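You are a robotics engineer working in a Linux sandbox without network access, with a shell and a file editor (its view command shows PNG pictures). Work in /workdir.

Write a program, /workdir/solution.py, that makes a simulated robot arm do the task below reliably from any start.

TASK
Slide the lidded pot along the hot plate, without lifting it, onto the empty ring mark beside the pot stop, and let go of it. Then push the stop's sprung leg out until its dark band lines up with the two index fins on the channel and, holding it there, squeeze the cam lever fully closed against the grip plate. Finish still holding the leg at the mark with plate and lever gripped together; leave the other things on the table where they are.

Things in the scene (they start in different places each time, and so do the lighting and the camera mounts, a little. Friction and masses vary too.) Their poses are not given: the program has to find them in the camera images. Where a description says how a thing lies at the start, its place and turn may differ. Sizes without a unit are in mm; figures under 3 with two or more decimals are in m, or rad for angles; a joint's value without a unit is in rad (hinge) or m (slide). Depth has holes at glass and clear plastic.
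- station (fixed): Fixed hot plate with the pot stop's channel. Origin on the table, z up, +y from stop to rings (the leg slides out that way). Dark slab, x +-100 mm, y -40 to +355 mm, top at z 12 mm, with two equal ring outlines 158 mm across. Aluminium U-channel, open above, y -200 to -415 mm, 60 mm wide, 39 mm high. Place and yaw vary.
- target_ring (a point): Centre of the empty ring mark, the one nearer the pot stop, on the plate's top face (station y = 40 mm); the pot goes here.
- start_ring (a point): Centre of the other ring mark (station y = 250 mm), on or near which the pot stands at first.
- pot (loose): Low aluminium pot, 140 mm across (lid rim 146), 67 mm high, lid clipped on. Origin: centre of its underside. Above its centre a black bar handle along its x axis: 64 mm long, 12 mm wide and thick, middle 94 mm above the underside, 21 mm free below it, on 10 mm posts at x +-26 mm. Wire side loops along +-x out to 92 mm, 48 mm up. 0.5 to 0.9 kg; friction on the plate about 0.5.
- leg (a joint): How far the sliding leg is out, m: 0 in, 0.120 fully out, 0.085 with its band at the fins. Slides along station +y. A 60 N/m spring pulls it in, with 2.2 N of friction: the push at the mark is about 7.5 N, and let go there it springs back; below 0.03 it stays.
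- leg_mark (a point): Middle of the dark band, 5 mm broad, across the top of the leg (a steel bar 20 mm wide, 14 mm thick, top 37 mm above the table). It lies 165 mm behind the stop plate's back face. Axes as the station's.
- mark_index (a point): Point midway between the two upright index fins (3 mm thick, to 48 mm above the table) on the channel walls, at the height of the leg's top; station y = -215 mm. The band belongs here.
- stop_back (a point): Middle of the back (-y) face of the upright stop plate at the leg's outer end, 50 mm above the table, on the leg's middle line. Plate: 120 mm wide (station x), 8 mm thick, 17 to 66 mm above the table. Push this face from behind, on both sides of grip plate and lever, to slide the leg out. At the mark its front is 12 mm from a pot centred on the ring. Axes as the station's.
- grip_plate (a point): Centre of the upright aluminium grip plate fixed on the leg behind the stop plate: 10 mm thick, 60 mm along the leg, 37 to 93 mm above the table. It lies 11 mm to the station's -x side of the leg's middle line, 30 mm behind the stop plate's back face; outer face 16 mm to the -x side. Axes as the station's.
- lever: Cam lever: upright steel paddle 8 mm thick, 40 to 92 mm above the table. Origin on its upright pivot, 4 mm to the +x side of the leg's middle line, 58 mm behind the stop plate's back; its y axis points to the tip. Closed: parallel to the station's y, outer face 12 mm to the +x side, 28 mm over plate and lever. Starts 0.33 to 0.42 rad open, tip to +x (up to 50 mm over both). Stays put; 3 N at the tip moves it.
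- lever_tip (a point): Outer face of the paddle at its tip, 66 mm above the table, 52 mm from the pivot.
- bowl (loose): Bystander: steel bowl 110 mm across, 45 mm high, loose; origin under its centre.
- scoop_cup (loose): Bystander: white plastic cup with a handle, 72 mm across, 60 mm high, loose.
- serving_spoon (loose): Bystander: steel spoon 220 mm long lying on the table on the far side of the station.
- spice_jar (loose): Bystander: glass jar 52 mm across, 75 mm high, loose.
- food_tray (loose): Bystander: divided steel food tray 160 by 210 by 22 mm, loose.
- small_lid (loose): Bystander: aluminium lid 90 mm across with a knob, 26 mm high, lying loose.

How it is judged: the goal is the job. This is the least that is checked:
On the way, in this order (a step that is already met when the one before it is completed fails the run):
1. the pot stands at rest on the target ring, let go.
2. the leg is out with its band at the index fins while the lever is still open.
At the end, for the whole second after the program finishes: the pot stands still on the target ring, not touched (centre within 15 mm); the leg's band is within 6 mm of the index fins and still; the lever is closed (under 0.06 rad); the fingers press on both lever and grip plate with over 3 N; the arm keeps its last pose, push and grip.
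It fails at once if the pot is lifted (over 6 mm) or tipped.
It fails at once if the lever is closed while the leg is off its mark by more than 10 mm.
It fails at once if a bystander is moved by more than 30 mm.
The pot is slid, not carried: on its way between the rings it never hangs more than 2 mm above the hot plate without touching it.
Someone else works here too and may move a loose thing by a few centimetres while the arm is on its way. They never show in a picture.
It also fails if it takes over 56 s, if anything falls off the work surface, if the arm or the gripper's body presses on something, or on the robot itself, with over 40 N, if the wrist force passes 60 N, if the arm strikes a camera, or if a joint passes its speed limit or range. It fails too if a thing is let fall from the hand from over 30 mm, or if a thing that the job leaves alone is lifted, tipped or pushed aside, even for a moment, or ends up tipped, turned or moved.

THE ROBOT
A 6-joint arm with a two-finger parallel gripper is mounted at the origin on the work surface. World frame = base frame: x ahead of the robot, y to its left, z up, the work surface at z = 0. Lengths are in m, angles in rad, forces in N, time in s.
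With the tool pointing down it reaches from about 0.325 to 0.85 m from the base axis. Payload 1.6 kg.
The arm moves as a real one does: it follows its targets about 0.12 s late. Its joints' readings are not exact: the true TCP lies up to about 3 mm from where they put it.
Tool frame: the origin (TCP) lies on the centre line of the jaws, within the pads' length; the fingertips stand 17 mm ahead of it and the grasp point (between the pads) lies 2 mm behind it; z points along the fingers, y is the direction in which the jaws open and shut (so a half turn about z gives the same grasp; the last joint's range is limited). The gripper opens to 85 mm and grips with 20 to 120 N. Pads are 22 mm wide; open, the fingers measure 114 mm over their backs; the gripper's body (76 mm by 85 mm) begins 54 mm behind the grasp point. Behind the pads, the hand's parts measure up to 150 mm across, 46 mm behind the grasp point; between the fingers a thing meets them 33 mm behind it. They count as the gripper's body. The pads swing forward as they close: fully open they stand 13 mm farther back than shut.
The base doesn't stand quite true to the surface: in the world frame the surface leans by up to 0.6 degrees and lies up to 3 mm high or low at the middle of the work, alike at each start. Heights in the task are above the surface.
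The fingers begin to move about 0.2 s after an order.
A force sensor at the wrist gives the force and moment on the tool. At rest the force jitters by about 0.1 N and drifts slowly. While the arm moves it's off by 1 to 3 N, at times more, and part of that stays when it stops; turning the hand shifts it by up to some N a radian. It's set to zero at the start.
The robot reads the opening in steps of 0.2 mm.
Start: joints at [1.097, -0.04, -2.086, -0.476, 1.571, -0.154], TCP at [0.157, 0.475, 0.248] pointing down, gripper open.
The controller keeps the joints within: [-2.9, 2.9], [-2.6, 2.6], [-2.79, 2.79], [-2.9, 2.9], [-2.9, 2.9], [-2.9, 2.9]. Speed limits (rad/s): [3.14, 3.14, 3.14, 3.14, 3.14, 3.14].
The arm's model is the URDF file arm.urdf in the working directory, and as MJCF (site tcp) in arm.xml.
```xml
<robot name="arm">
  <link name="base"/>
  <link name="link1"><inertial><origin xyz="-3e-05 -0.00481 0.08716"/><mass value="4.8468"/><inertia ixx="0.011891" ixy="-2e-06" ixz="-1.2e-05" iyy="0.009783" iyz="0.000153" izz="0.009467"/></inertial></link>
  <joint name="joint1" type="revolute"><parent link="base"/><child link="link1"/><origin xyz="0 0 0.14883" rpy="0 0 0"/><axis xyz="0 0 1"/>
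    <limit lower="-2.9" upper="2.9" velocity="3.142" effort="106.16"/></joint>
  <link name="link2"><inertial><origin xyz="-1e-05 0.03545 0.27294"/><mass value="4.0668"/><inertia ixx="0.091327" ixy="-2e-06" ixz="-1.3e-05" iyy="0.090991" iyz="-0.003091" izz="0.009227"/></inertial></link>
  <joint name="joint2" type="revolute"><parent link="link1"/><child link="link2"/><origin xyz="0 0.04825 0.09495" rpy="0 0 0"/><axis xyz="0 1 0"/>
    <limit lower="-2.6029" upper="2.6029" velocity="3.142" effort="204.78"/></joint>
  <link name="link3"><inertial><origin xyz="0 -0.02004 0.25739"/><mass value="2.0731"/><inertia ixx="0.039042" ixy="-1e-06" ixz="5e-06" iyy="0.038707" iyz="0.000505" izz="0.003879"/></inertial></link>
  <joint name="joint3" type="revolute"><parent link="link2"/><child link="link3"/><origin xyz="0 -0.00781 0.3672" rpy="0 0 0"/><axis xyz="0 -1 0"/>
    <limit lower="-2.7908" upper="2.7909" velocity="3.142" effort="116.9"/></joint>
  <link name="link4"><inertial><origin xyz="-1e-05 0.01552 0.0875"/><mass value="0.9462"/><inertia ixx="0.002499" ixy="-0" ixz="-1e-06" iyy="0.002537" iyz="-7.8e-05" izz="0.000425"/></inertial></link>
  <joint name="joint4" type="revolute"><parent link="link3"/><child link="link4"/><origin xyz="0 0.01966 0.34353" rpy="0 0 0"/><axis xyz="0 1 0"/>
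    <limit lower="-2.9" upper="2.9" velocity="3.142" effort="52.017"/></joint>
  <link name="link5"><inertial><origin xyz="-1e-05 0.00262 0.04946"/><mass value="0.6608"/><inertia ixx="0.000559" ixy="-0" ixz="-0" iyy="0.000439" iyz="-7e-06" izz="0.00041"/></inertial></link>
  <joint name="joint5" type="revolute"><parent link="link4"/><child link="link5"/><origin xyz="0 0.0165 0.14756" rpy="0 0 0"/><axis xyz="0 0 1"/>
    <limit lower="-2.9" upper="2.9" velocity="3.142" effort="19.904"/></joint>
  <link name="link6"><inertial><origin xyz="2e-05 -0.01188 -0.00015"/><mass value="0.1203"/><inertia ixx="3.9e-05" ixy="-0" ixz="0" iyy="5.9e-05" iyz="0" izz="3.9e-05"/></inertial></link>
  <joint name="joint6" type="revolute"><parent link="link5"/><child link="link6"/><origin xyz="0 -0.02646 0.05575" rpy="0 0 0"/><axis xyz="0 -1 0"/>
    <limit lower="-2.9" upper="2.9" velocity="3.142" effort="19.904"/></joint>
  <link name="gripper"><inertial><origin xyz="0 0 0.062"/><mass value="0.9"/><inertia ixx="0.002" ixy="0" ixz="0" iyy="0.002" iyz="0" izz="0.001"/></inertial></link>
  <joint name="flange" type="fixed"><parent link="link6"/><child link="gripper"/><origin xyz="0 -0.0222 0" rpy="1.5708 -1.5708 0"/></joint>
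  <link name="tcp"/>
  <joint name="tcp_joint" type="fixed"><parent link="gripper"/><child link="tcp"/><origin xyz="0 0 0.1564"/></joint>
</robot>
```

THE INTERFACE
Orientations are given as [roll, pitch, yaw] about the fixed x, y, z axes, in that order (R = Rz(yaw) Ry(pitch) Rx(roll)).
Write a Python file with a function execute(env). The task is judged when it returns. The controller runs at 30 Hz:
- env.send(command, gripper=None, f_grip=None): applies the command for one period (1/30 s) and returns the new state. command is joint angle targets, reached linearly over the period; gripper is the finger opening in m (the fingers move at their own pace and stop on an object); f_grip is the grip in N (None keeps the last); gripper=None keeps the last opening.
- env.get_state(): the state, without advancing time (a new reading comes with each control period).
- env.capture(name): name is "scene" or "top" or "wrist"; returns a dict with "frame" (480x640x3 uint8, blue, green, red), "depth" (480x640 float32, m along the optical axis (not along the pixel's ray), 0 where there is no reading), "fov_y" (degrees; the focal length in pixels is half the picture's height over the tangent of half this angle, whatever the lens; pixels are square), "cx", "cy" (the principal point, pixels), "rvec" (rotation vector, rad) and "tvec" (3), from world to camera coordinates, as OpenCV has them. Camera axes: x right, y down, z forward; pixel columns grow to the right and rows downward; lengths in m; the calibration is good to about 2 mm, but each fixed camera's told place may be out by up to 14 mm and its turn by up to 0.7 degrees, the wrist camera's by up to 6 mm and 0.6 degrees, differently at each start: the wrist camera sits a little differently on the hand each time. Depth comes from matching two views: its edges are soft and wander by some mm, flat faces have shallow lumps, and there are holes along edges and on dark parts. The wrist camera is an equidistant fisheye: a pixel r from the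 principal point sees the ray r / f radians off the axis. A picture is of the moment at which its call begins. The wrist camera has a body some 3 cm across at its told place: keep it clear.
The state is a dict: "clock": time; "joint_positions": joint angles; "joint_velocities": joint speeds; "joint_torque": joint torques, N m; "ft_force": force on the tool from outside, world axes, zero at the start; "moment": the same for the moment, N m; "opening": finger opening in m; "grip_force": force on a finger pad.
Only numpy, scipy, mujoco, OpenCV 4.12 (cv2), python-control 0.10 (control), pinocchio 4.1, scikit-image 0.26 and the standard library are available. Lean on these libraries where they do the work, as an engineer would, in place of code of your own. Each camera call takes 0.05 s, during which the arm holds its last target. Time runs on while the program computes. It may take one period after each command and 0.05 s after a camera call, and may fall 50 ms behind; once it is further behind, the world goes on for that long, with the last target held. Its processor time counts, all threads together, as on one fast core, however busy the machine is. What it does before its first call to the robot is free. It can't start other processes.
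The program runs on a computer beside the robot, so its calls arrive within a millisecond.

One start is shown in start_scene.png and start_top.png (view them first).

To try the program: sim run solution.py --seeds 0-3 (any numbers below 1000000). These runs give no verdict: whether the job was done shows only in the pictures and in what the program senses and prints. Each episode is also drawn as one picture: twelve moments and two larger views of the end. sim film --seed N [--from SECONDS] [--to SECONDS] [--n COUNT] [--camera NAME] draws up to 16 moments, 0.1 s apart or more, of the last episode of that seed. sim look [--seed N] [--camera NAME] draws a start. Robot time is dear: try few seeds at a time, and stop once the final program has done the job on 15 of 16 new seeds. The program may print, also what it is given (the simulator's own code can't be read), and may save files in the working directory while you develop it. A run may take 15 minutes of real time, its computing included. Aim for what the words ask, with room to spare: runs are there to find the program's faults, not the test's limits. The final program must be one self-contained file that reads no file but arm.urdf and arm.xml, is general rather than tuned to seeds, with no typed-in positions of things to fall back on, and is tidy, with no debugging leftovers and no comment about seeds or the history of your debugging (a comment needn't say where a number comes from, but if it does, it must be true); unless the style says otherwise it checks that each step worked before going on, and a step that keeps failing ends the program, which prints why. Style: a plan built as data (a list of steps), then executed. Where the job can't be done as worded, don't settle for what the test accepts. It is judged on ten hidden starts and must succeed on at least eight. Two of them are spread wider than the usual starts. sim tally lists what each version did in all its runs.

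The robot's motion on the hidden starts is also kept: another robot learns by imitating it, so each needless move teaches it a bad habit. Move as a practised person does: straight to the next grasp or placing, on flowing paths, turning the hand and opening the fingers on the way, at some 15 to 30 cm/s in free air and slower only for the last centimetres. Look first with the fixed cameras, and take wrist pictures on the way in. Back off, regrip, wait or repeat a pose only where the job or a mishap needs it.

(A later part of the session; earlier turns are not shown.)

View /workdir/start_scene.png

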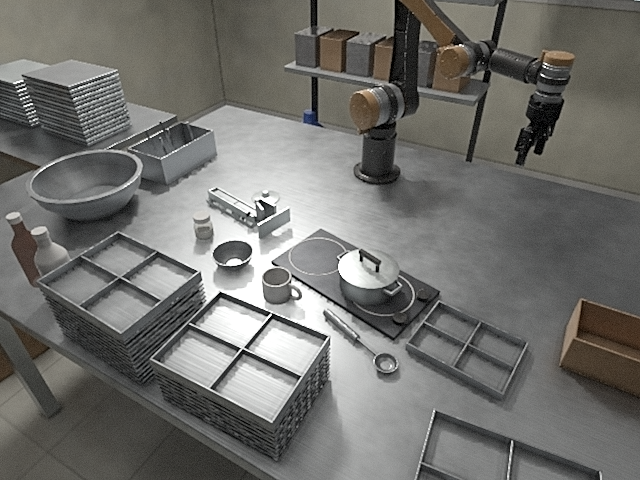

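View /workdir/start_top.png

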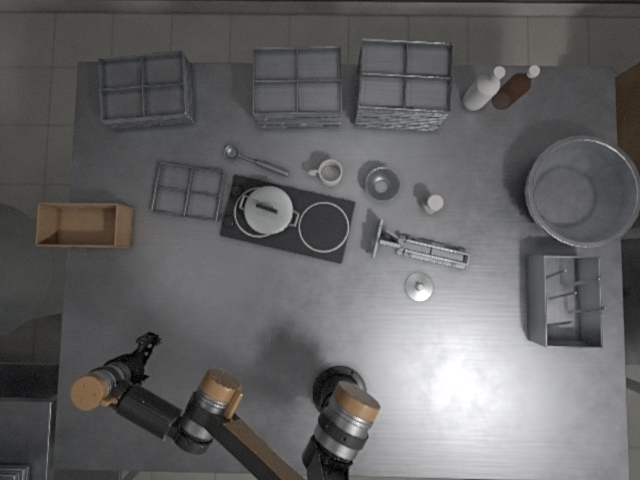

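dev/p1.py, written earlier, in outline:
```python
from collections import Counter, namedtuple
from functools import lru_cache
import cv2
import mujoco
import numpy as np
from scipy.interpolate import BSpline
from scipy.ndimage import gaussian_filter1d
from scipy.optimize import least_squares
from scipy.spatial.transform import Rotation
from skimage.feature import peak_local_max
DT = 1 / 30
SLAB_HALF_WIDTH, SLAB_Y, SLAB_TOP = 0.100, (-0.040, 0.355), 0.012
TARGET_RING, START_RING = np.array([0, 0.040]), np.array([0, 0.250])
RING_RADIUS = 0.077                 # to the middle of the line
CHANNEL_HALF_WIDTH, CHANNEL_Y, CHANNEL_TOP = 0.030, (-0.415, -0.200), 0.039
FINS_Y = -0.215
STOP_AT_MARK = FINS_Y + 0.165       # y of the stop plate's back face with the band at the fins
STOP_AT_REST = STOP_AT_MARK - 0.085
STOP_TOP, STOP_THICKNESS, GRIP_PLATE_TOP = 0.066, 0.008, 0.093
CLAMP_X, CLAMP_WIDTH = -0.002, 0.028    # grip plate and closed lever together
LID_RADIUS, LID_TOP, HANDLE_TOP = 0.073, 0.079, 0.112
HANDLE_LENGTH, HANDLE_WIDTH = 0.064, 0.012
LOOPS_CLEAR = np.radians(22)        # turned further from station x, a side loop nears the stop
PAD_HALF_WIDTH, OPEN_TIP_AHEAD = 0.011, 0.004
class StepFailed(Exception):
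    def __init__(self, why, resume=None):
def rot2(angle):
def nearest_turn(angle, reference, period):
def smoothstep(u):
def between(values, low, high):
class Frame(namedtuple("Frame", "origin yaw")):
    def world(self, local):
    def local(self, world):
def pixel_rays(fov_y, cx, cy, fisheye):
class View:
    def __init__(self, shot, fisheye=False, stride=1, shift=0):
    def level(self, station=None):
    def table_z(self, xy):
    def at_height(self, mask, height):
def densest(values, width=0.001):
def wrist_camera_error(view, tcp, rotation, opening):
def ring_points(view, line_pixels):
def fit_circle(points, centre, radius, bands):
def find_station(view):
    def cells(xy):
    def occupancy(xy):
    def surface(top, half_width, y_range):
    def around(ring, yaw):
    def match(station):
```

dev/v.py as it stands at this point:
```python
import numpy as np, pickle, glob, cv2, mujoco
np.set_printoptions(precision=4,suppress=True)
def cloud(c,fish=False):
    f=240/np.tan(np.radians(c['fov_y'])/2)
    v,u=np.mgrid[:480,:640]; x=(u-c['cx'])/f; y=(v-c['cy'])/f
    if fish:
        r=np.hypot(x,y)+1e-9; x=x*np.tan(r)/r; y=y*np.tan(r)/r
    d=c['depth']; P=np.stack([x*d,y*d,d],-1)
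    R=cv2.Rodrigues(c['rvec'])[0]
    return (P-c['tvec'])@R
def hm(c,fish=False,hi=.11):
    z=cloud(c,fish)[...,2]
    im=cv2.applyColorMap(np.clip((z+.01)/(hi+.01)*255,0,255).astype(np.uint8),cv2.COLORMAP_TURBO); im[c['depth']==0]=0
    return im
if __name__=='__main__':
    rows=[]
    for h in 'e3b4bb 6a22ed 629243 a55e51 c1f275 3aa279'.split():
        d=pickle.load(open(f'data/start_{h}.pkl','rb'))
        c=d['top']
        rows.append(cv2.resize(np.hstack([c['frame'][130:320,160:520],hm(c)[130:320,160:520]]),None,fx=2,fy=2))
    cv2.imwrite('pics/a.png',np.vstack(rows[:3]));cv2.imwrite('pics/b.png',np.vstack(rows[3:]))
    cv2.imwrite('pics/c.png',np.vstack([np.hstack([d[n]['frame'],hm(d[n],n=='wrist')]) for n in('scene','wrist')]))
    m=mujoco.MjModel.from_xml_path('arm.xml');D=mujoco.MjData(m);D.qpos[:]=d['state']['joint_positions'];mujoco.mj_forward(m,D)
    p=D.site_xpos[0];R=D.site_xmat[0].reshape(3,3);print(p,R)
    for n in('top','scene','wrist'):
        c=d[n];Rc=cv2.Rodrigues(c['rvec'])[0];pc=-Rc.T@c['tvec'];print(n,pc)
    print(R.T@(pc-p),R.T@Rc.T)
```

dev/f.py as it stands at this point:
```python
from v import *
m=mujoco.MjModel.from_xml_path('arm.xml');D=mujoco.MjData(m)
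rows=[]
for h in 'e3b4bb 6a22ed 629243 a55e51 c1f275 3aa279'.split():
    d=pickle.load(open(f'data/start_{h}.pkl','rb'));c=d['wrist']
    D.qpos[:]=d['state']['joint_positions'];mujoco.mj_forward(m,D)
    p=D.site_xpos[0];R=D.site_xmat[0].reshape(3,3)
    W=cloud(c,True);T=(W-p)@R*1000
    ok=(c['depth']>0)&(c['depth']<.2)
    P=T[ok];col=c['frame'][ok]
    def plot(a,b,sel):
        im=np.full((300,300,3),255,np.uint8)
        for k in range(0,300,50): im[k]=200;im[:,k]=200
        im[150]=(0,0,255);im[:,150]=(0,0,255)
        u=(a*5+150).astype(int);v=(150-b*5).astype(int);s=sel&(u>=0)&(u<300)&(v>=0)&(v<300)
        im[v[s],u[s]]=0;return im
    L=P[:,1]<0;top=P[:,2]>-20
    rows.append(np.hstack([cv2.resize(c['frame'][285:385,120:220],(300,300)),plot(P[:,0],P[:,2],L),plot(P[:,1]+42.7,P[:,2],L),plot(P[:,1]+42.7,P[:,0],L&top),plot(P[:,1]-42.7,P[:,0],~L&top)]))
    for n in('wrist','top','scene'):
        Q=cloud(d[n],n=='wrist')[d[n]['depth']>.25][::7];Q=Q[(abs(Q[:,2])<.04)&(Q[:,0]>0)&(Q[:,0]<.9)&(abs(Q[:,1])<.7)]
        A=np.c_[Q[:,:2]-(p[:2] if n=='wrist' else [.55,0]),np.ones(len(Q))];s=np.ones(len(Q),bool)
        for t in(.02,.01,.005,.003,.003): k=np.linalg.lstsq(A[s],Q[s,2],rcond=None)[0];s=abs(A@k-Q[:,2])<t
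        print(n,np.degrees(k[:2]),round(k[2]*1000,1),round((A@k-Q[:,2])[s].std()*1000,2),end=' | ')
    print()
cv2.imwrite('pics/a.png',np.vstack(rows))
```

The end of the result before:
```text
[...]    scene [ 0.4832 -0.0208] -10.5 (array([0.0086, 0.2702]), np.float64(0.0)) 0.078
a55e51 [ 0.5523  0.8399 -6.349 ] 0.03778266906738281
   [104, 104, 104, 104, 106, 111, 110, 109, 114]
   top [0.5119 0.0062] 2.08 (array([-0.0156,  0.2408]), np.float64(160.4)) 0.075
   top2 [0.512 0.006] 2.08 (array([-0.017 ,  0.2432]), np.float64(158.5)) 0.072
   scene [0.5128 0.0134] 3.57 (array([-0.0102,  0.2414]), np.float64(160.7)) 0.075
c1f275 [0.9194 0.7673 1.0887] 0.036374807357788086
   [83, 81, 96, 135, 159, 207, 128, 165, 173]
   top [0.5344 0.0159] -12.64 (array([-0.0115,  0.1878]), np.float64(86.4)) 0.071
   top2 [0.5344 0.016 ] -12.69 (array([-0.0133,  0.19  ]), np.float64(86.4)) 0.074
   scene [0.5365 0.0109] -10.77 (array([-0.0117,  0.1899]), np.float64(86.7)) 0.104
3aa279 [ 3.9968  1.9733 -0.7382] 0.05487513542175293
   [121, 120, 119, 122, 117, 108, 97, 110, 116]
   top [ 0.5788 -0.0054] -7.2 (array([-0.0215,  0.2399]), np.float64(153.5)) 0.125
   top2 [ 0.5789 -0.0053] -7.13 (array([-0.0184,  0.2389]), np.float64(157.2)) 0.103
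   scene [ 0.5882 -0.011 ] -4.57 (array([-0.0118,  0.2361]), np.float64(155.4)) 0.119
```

```bash
cd /workdir; cat > dev/p3.py <<'E'


# ---------------------------------------------------------------- motion

FREE_SPEED, CLOSE_SPEED, ACCELERATION, TURN_RATE = 0.28, 0.07, 0.7, 1.8


def timed_path(corners, speed, slow_start=0.0, slow_end=0.0):
    """One position per period along a spline guided by `corners`, slow over its first and last stretch."""
    degree = min(3, len(corners) - 1)
    knots = np.r_[[0] * degree, np.linspace(0, 1, len(corners) - degree + 1), [1] * degree]
    curve = BSpline(knots, np.array(corners), degree)(np.linspace(0, 1, 400))
    steps = np.linalg.norm(np.diff(curve, axis=0), axis=1)
    done = np.r_[0, np.cumsum(steps)]
    limit = np.full(len(done), speed)
    for distance, slow in ((done, slow_start), (done[-1] - done, slow_end)):
        limit = np.min([limit, np.sqrt(2 * ACCELERATION * distance),
                        np.sqrt(CLOSE_SPEED ** 2 + 2 * ACCELERATION * np.maximum(distance - slow, 0))], axis=0)
    times = np.r_[0, np.cumsum(2 * steps / (limit[1:] + limit[:-1] + 1e-9))]
    ticks = np.arange(-DT, times[-1] + 3 * DT, DT)
    path = np.column_stack([np.interp(ticks, times, axis) for axis in curve.T])
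    return gaussian_filter1d(path, 1.2, axis=0, mode="nearest")


class Arm:
    """The robot, commanded by hand poses."""

    def __init__(self, env):
        self.env = env
        self.model = mujoco.MjModel.from_xml_path("arm.xml")
        self.data = mujoco.MjData(self.model)
        self.site = self.model.site("tcp").id
        self.state = env.get_state()
        self.joints = np.array(self.state["joint_positions"])
        position, rotation = self.forward(self.joints)
        self.pose = np.r_[position, np.arctan2(rotation[1, 0], rotation[0, 0])]
        self.opening = self.grip = None
        self.camera_error = np.zeros(3)

    @property
    def force(self):
        return np.array(self.state["ft_force"])

    def forward(self, joints):
        self.data.qpos[:] = joints
        mujoco.mj_kinematics(self.model, self.data)
        return self.data.site_xpos[self.site].copy(), self.data.site_xmat[self.site].reshape(3, 3).copy()

    def tcp(self):
        """Measured position and rotation of the tool."""
        return self.forward(self.state["joint_positions"])

    def inverse(self, pose):
        wanted = Rotation.from_euler("xyz", [np.pi, 0, pose[3]]).as_matrix()
        joints, jacobian = self.joints.copy(), np.zeros((6, 6))
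        for _ in range(40):
            position, rotation = self.forward(joints)
            error = np.r_[pose[:3] - position, Rotation.from_matrix(wanted @ rotation.T).as_rotvec()]
            if np.abs(error).max() < 2e-5 and np.all(np.abs(joints) < self.model.jnt_range[:, 1] - 0.03):
                return joints
            mujoco.mj_comPos(self.model, self.data)
            mujoco.mj_jacSite(self.model, self.data, jacobian[:3], jacobian[3:], self.site)
            joints += jacobian.T @ np.linalg.solve(jacobian @ jacobian.T + 1e-5 * np.eye(6), error)
        raise StepFailed(f"the pose {np.round(pose, 3)} is out of reach")

    def fingers(self, opening, grip=None):
        """Order the fingers; the order goes out with the next command."""
        self.opening, self.grip = opening, grip

    def send(self, pose):
        """Command a pose, over more than one period only if a joint would go too fast."""
        joints = self.inverse(pose)
        periods = max(1, int(np.ceil(np.abs(joints - self.joints).max() / (2.6 * DT))))
        for command in np.linspace(self.joints, joints, periods + 1)[1:]:
            self.state = self.env.send(command, gripper=self.opening, f_grip=self.grip)
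        self.joints, self.pose = joints, np.array(pose)

    def hold_until(self, done, timeout):
        for _ in range(round(timeout / DT)):
            if done():
                return True
            self.send(self.pose)
        return done()

    def look(self, camera, stride=1):
        if camera != "wrist":
            return View(self.env.capture(camera), stride=stride)
        shift = -self.tcp()[1] @ self.camera_error
        return View(self.env.capture(camera), fisheye=True, stride=stride, shift=shift)

    def travel(self, goal, vias=(), speed=FREE_SPEED, slow_start=0.0, slow_end=0.0, turning=(0, 1)):
        """Move to the pose goal() on one smooth path, yielding the distance left after each period.

        The goal may change on the way: the path bends towards it, and slows if the change is large.
        The hand turns during the share `turning` of the time.
        """
        start, planned = self.pose, goal()
        turn = planned[3] - start[3]
        path = timed_path([start[:3], *vias, planned[:3]], speed, slow_start, slow_end)
        left = np.r_[np.cumsum(np.linalg.norm(np.diff(path, axis=0), axis=1)[::-1])[::-1], 0]
        last, span = len(path) - 1, turning[1] - turning[0]
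        yaws = start[3] + turn * smoothstep((np.linspace(0, 1, len(path)) - turning[0]) / span)
        table = np.c_[path, yaws, left]
        full_pace = min(1, TURN_RATE * span * last * DT / (1.5 * abs(turn) + 1e-9))
        phase, pace, bend, bend_rate, stiffness = 0.0, full_pace, np.zeros(4), np.zeros(4), 8.0
        while True:
            pending = goal() - planned - bend
            miss = np.linalg.norm(pending * [1, 1, 1, 0.05])
            if phase >= last and miss < 0.0003:
                return
            bend_rate += DT * (stiffness ** 2 * pending - 2 * stiffness * bend_rate)
            bend += DT * bend_rate
            room = max(0.008, 0.4 * (left[int(phase)] - 0.04))
            pace += 0.35 * (full_pace / (1 + (miss / room) ** 4) - pace)
            phase = min(last, phase + pace)
            row = np.array([np.interp(phase, np.arange(len(table)), column) for column in table.T])
            self.send(row[:4] + bend)
            yield row[4]
E
cat > dev/p4.py <<'E'

import pickle
def execute(env):
    arm=Arm(env); log=[]; shots=[]
    cap=env.capture; snd=env.send
    class E:
        def capture(s,n):
            st=env.get_state();c=cap(n);shots.append((n,c,st,arm.pose.copy()));return c
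        def send(s,*a,**k):
            st=snd(*a,**k);log.append((st,arm.pose.copy()));return st
    arm.env=E()
    top=arm.look('top').level();st=find_station(top);pot=find_pot(top,st.world([0,.16]),.25)
    arm.camera_error=wrist_camera_error(arm.look('wrist'),*arm.tcp(),arm.state['opening'])
    print(st,pot,arm.camera_error)
    yaw0=nearest_turn(pot.yaw,st.yaw+.45,np.pi); tz=0
    goal=lambda:np.r_[pot.origin,tz+.104,nearest_turn(pot.yaw,yaw0,np.pi)]
    looks=[.17,.08];arm.fingers(.06,40)
    for left in arm.travel(goal,[np.r_[pot.origin,.26],np.r_[pot.origin,.17]],slow_end=.02,turning=(0,.7)):
        if looks and left<looks[0]:
            looks.pop(0);v=arm.look('wrist',2).level(st);p=find_pot(v,pot.origin,.12);pot=p or pot;tz=v.table_z(pot.origin)
            r,arc=fit_circle(ring_points(v,11),st.world(TARGET_RING),RING_RADIUS,(.03,.012,.005))
            print(p,tz,v.plane,r-st.world(TARGET_RING),arc)
            if arc>1.5: st=Frame(st.origin+r-st.world(TARGET_RING),st.yaw)
    arm.fingers(0,40);arm.hold_until(lambda:False,.25);f0=arm.force
    arm.hold_until(lambda:arm.state['grip_force']>20,2)
    rel=np.clip(arm.pose[3]-st.yaw,-LOOPS_CLEAR,LOOPS_CLEAR);z=arm.pose[2]
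    goal=lambda:np.r_[st.world(TARGET_RING),z,st.yaw+rel]
    looks=[.08]
    for left in arm.travel(goal,speed=.15):
        z+=np.clip((arm.force[2]-f0[2]-4)*.0006,-.01,.01)*DT
        if looks and left<looks[0]:
            looks.pop(0);v=arm.look('wrist',2).level(st)
            r,arc=fit_circle(ring_points(v,11),st.world(TARGET_RING),RING_RADIUS,(.03,.012,.005))
            print(find_pot(v,arm.pose[:2],.1),arm.tcp()[0],r-st.world(TARGET_RING),arc)
            if arc>1.5: st=Frame(st.origin+r-st.world(TARGET_RING),st.yaw)
        if left==0:break
    arm.fingers(.072);arm.hold_until(lambda:arm.state['opening']>.025,2)
    goal=lambda:np.r_[st.world([.006,STOP_AT_REST-.019]),.125,st.yaw-np.pi/2]
    looks=[.12,.08,.05,.02];a=arm.pose[:2];b=goal()[:2]
    for left in arm.travel(goal,[np.r_[a,.185],np.r_[b,.185],np.r_[b,.15]],slow_start=.01,turning=(.2,.8)):
        if looks and left<looks[0]:
            looks.pop(0);arm.look('wrist',2)
    arm.hold_until(lambda:False,.4);arm.look('wrist');arm.look('top');arm.look('scene')
    pickle.dump(dict(log=log,shots=shots,st=tuple(st),err=arm.camera_error),open('/workdir/data/run_%d.pkl'%abs(shots[0][1]['tvec'][0]*1e5),'wb'))
E
cat dev/p1.py dev/p3.py dev/p4.py > dev/run.py; sim run dev/run.py --seeds 0-2; ls pics data
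```

```text
seed 0: ran (9.1 s)
  peaks (forces smoothed over 0.04 s; joint_speed as a share of its limit): {'wrist_N': 7.77, 'joint_speed': 0.42}
  printed:
    Frame(origin=array([0.52164137, 0.03742733]), yaw=np.float64(-0.25558995829743014)) Frame(origin=array([0.55478414, 0.20091748]), yaw=np.float64(2.717809099403861)) [-0.0036022  0.0025955 -0.004112 ]
    Frame(origin=array([0.54704996, 0.19974801]), yaw=np.float64(2.7044181226087343)) -0.0025841797066321684 [ 0.01760143  0.0017631  -0.01256522] [-0.00596973 -0.0035603 ] 3.490658503988659
    Frame(origin=array([0.54815868, 0.1984075 ]), yaw=np.float64(2.7199801720372223)) -0.002712743323231539 [ 0.0172645   0.00094059 -0.01236305] [-0.00025377 -0.00059993] 4.886921905584122
    None [0.54251951 0.17068904 0.10141491] [-0.00097295 -0.00040414] 4.1887902047863905
seed 1: ran (10.35 s, 0.05 s of it while the program computed)
  peaks (forces smoothed over 0.04 s; joint_speed as a share of its limit): {'wrist_N': 8.41, 'joint_speed': 0.49}
  printed:
    Frame(origin=array([ 0.51885772, -0.01444278]), yaw=np.float64(0.22012123600220626)) Frame(origin=array([0.46033838, 0.22037656]), yaw=np.float64(1.678018352818197)) [-0.00265521 -0.00343964 -0.00438686]
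    None -0.00380914401195235 [ 0.013892   -0.00624231 -0.00882851] [0. 0.] 0.0
    Frame(origin=array([0.47089626, 0.20058153]), yaw=np.float64(1.7150493550987345)) -0.003932678967578804 [ 0.01292836 -0.00706709 -0.00860307] [ 0.01200932 -0.02217674] 1.3962634015954636
    None [0.49025095 0.11844144 0.10051693] [ 0.01054149 -0.02243206] 1.5707963267948966
seed 2: ran (9.99 s, 0.06 s of it while the program computed)
  peaks (forces smoothed over 0.04 s; joint_speed as a share of its limit): {'wrist_N': 8.09, 'joint_speed': 0.43}
  printed:
    Frame(origin=array([ 0.49904297, -0.0285721 ]), yaw=np.float64(-0.20847914346153976)) Frame(origin=array([0.5589708 , 0.23905925]), yaw=np.float64(2.8532167851706336)) [-0.00423423  0.00131884 -0.00342522]
    Frame(origin=array([0.54684693, 0.23245356]), yaw=np.float64(2.924844111471696)) -0.0007144148795903971 [ 0.01860737 -0.01098641 -0.00833597] [-0.0109863  -0.00679528] 3.839724354387525
    Frame(origin=array([0.54772243, 0.23247685]), yaw=np.float64(2.915132115400692)) -0.0017753851957655314 [ 0.01537294 -0.01094941 -0.00765   ] [5.01386840e-04 6.87430757e-05] 4.1887902047863905
    None [0.51645402 0.09484703 0.10241852] [-1.56306303e-03 -4.33638003e-05] 4.014257279586958
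seed 0 drawn, picture: /workdir/pics/film_9_0.png
seed 1 drawn, picture: /workdir/pics/film_9_1.png
seed 2 drawn, picture: /workdir/pics/film_9_2.png
3 run
data:
run_3070.pkl
run_4265.pkl
run_7004.pkl
start_3aa279.pkl
start_629243.pkl
start_6a22ed.pkl
start_a55e51.pkl
start_c1f275.pkl
start_e3b4bb.pkl

pics:
a.png
b.png
c.png
film_9_0.png
film_9_1.png
film_9_2.png
```

```bash
cd /workdir; cat > dev/s.py <<'E'
from v import *
import sys, matplotlib; matplotlib.use('Agg'); import matplotlib.pyplot as plt
m=mujoco.MjModel.from_xml_path('arm.xml');D=mujoco.MjData(m)
cols=[];N=len(sys.argv)-1;fig,ax=plt.subplots(3,N,figsize=(6*N,10),squeeze=False)
for i,k in enumerate(sys.argv[1:]):
    d=pickle.load(open(f'data/run_{k}.pkl','rb'))
    cols.append([cv2.resize(s[1]['frame'],(400,300)) for s in d['shots'] if s[0]=='wrist'][1:])
    L=[l[0] for l in d['log']];t=np.array([l['clock'] for l in L]);P=[]
    for l in L: D.qpos[:]=l['joint_positions'];mujoco.mj_kinematics(m,D);P.append(D.site_xpos[0].copy())
    P=np.array(P)
    ax[0,i].plot(t,[l['ft_force'] for l in L]);ax[1,i].plot(t,[[l['opening']*1000,l['grip_force']] for l in L]);ax[2,i].plot(t[1:],np.linalg.norm(np.diff(P,axis=0),axis=1)/np.diff(t));ax[2,i].plot(t,P[:,2])
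    for a in ax[:,i]:a.grid()
plt.tight_layout();plt.savefig('pics/b.png')
n=max(map(len,cols));cv2.imwrite('pics/a.png',np.hstack([np.vstack(c+[c[0]*0]*(n-len(c))) for c in cols]))
E
python3 dev/s.py 4265 7004 3070
```

View /workdir/pics/a.png

View /workdir/pics/b.png

View /workdir/pics/film_9_1.png

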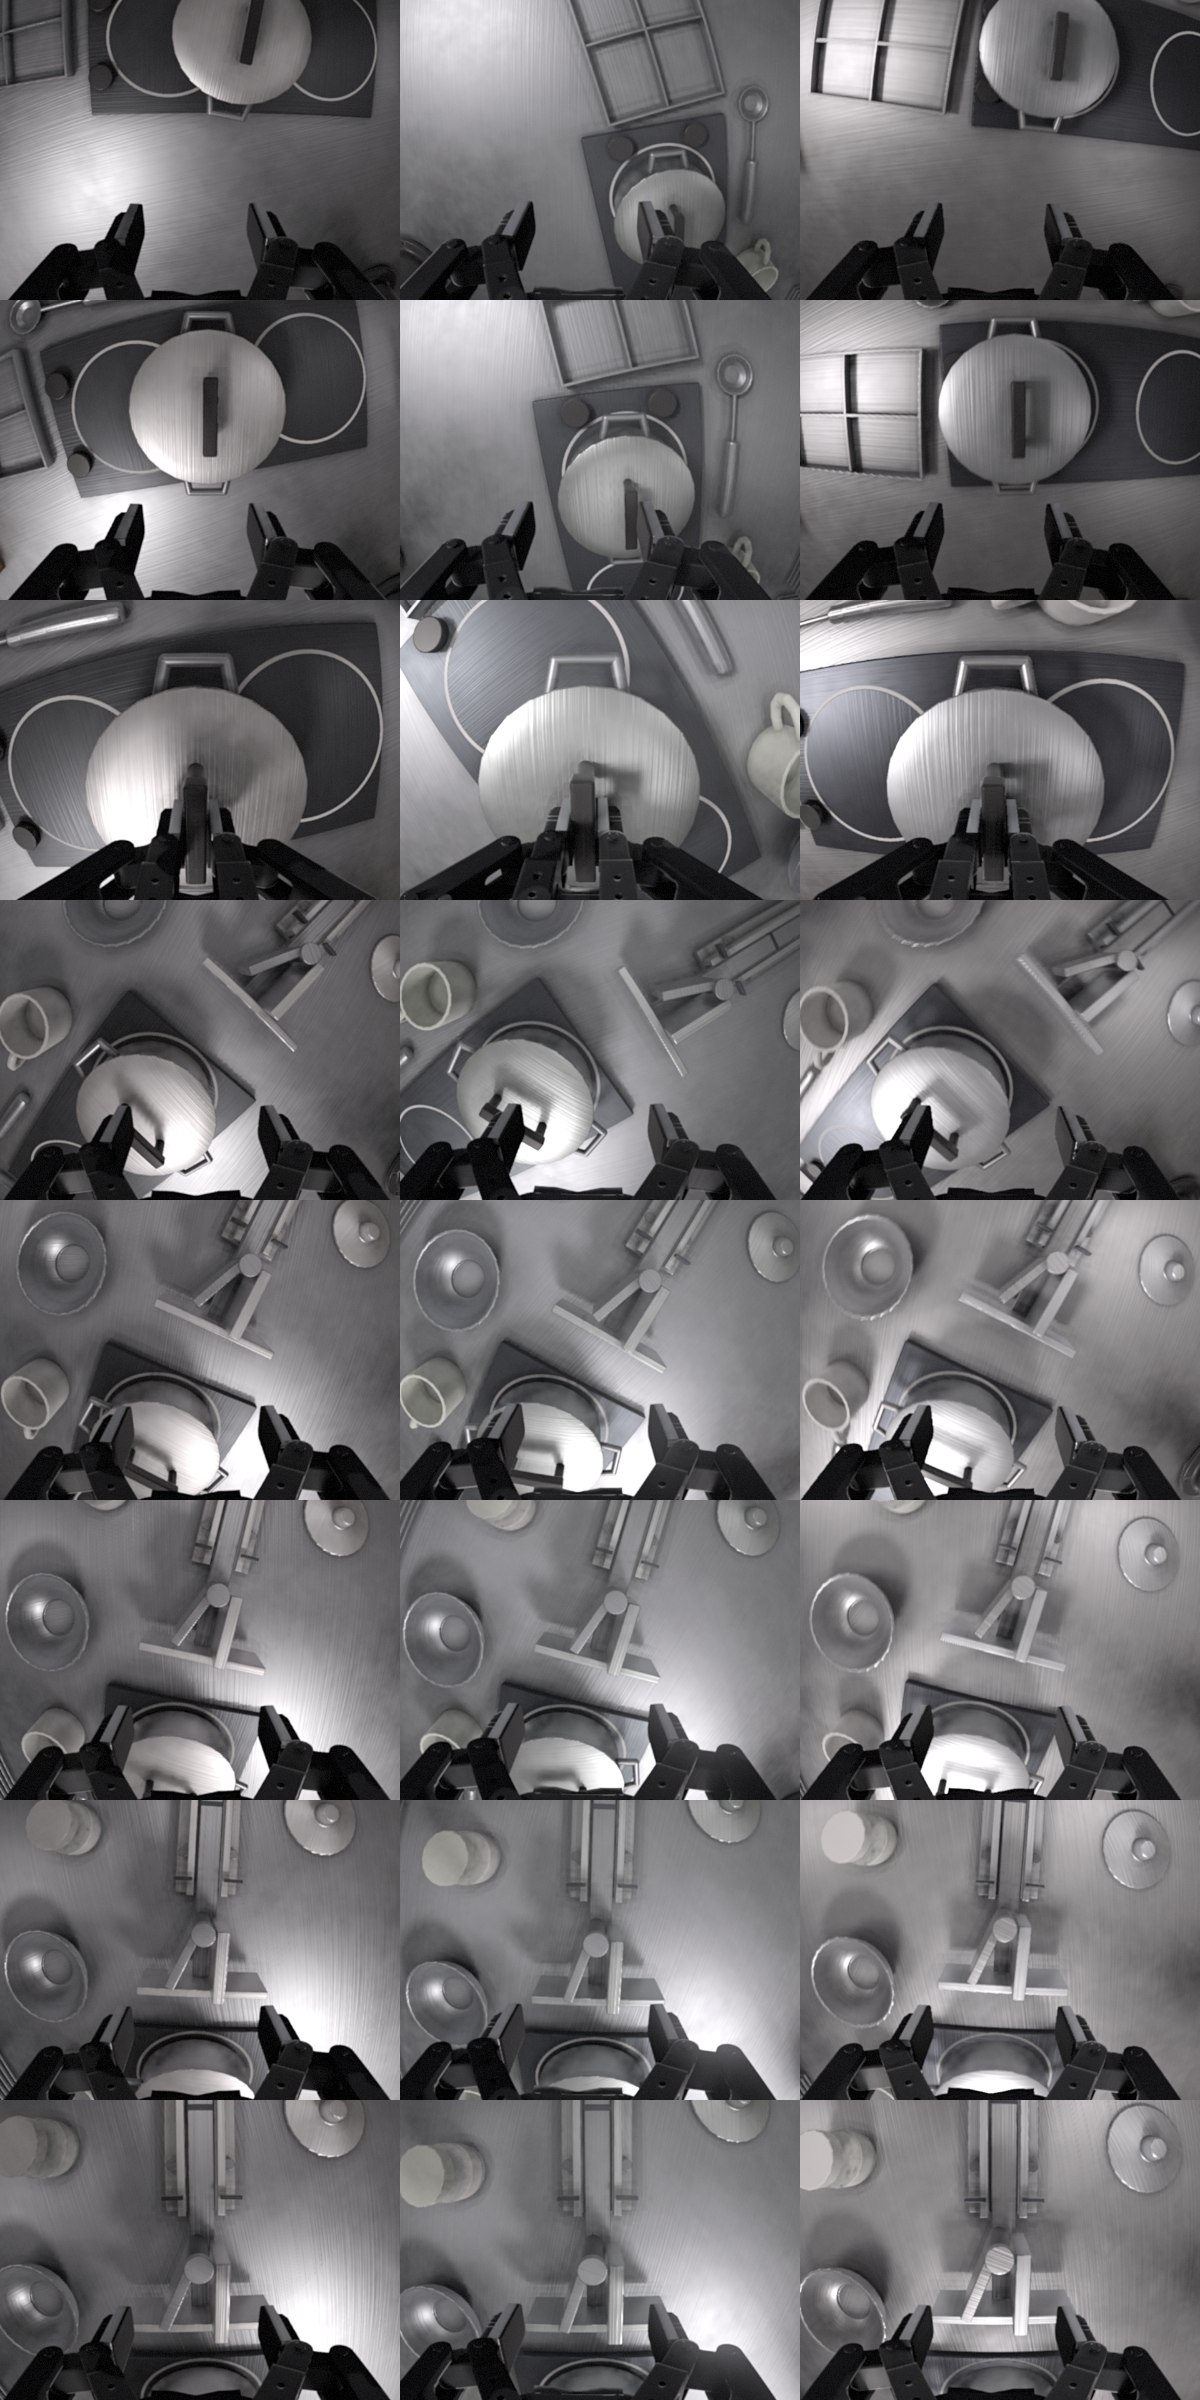

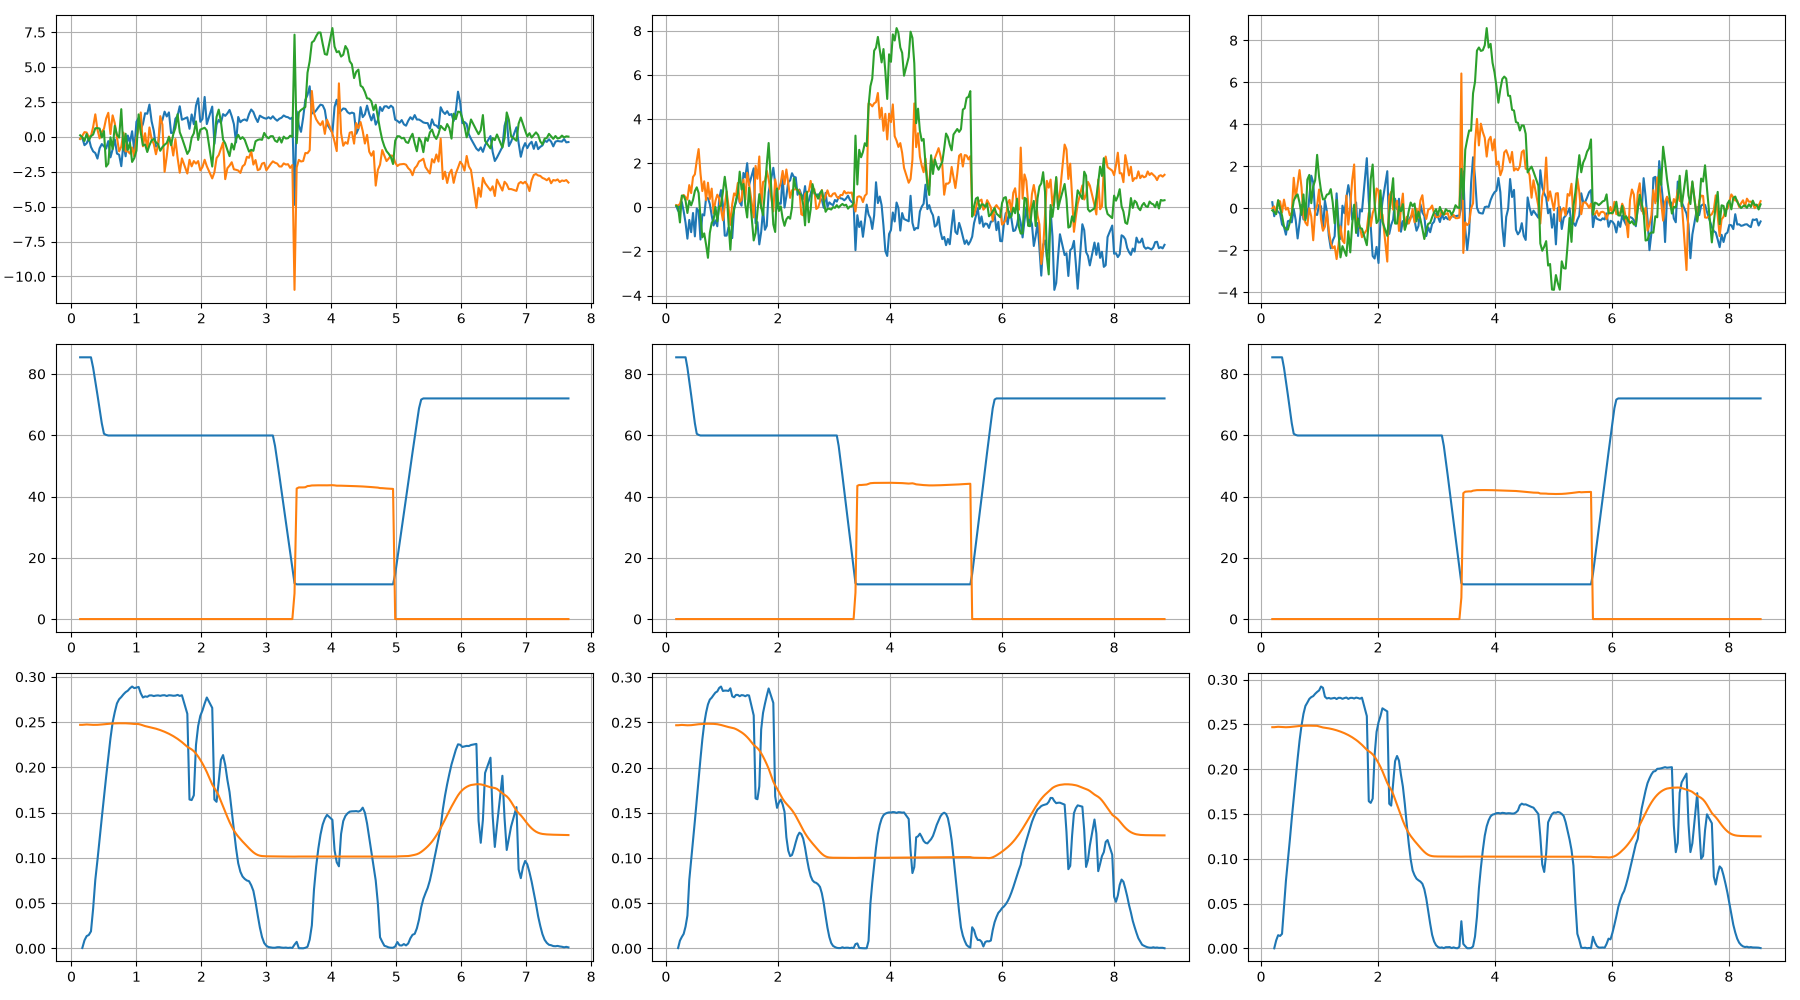

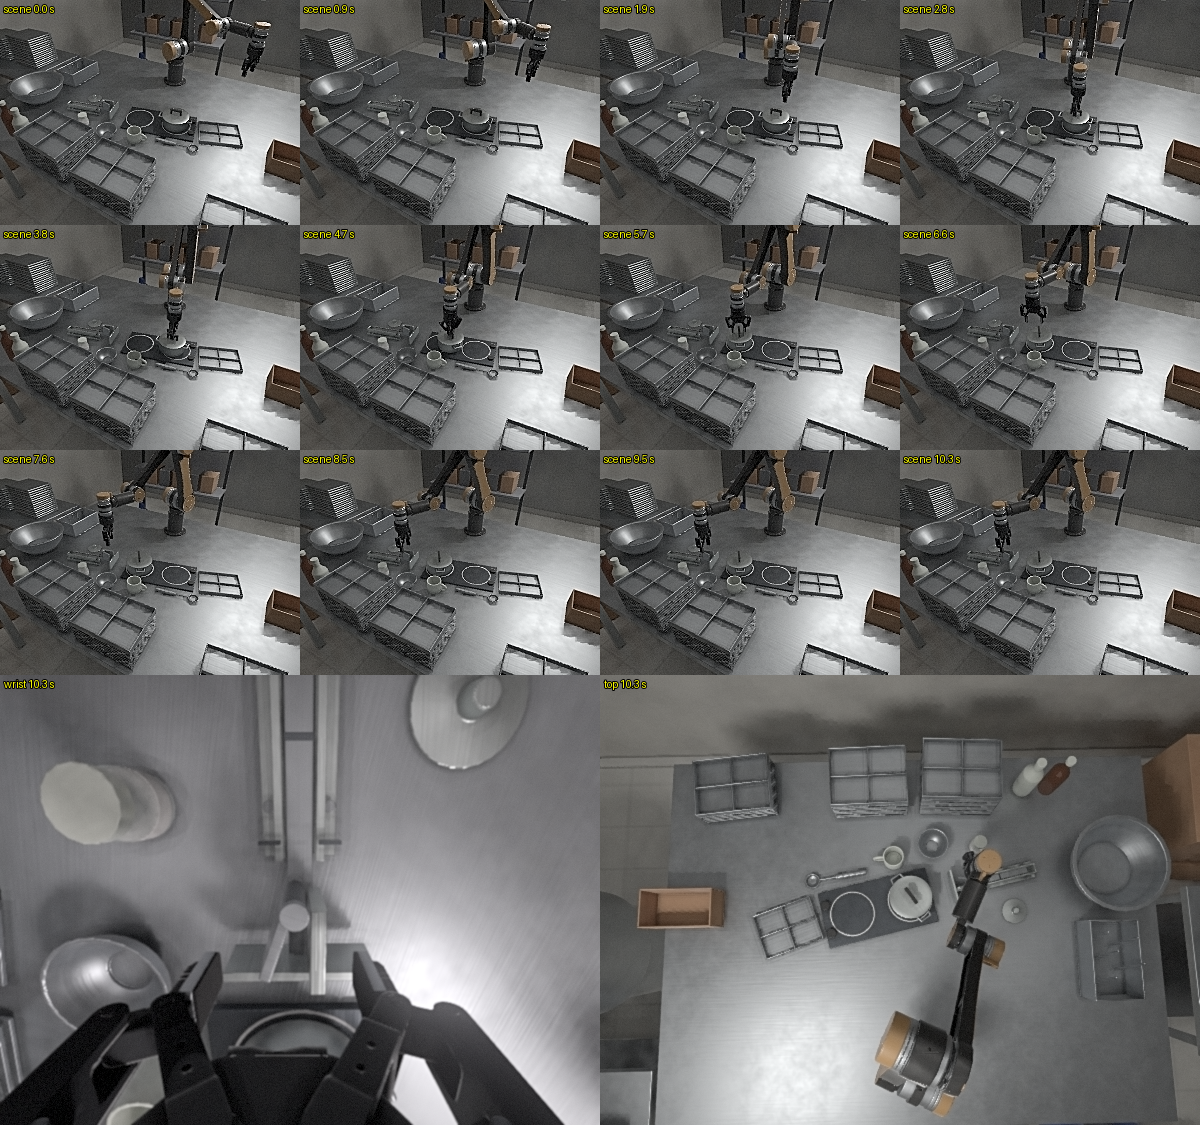

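```bash
cd /workdir; cat > dev/t2.py <<'E'
from v import *
from p1 import *
import matplotlib; matplotlib.use('Agg'); import matplotlib.pyplot as plt
m=mujoco.MjModel.from_xml_path('arm.xml');D=mujoco.MjData(m)
fig,ax=plt.subplots(6,3,figsize=(21,18))
for i,k in enumerate('4265 7004 3070'.split()):
  d=pickle.load(open(f'data/run_{k}.pkl','rb'));st=Frame(*d['st'])
  W=[s for s in d['shots'] if s[0]=='wrist']
  for j,s in enumerate((W[-3],W[-2])):
    D.qpos[:]=s[2]['joint_positions'];mujoco.mj_forward(m,D);R=D.site_xmat[0].reshape(3,3)
    v=View(s[1],True,1,-R@d['err']).level(st);print(st.local(D.site_xpos[0][:2]),D.site_xpos[0][2],(v.eye-D.site_xpos[0])@R+d['err'])
    L=st.local(v.xy)*1000;h=v.height*1000;x,y=L[...,0],L[...,1]
    ok=(abs(x)<80)&between(y,-310,-90)&(h<110)
    ax[3*j,i].scatter(y[ok],x[ok],c=h[ok],s=2,cmap='turbo')
    ax[3*j+1,i].scatter(y[ok],h[ok],c=x[ok],s=.3,cmap='turbo')
    q=st.local(v.at_height(np.ones((480,640),bool),.037))*1000;o=(abs(q[:,0])<50)&between(q[:,1],-310,-180)
    ax[3*j+2,i].scatter(q[o,1],q[o,0],c=v.grey.ravel()[o],s=6,cmap='gray')
    ax[3*j,i].grid();ax[3*j+1,i].grid()
plt.tight_layout();plt.savefig('pics/a.png',dpi=90)
E
python3 dev/t2.py
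```

View /workdir/pics/a.png

```text
[ 0.0059 -0.1128] 0.17618325674828977 [ 0.0788  0.0034 -0.1253]
[ 0.0072 -0.1416] 0.1619606413641266 [ 0.0788  0.0034 -0.1253]
[ 0.0062 -0.1161] 0.1742264318213382 [ 0.0788  0.0034 -0.1253]
[ 0.0067 -0.1462] 0.15503684902225603 [ 0.0788  0.0034 -0.1253]
[ 0.0046 -0.1124] 0.17466754760894404 [ 0.0788  0.0034 -0.1253]
[ 0.0071 -0.1436] 0.16031166066434582 [ 0.0788  0.0034 -0.1253]
```

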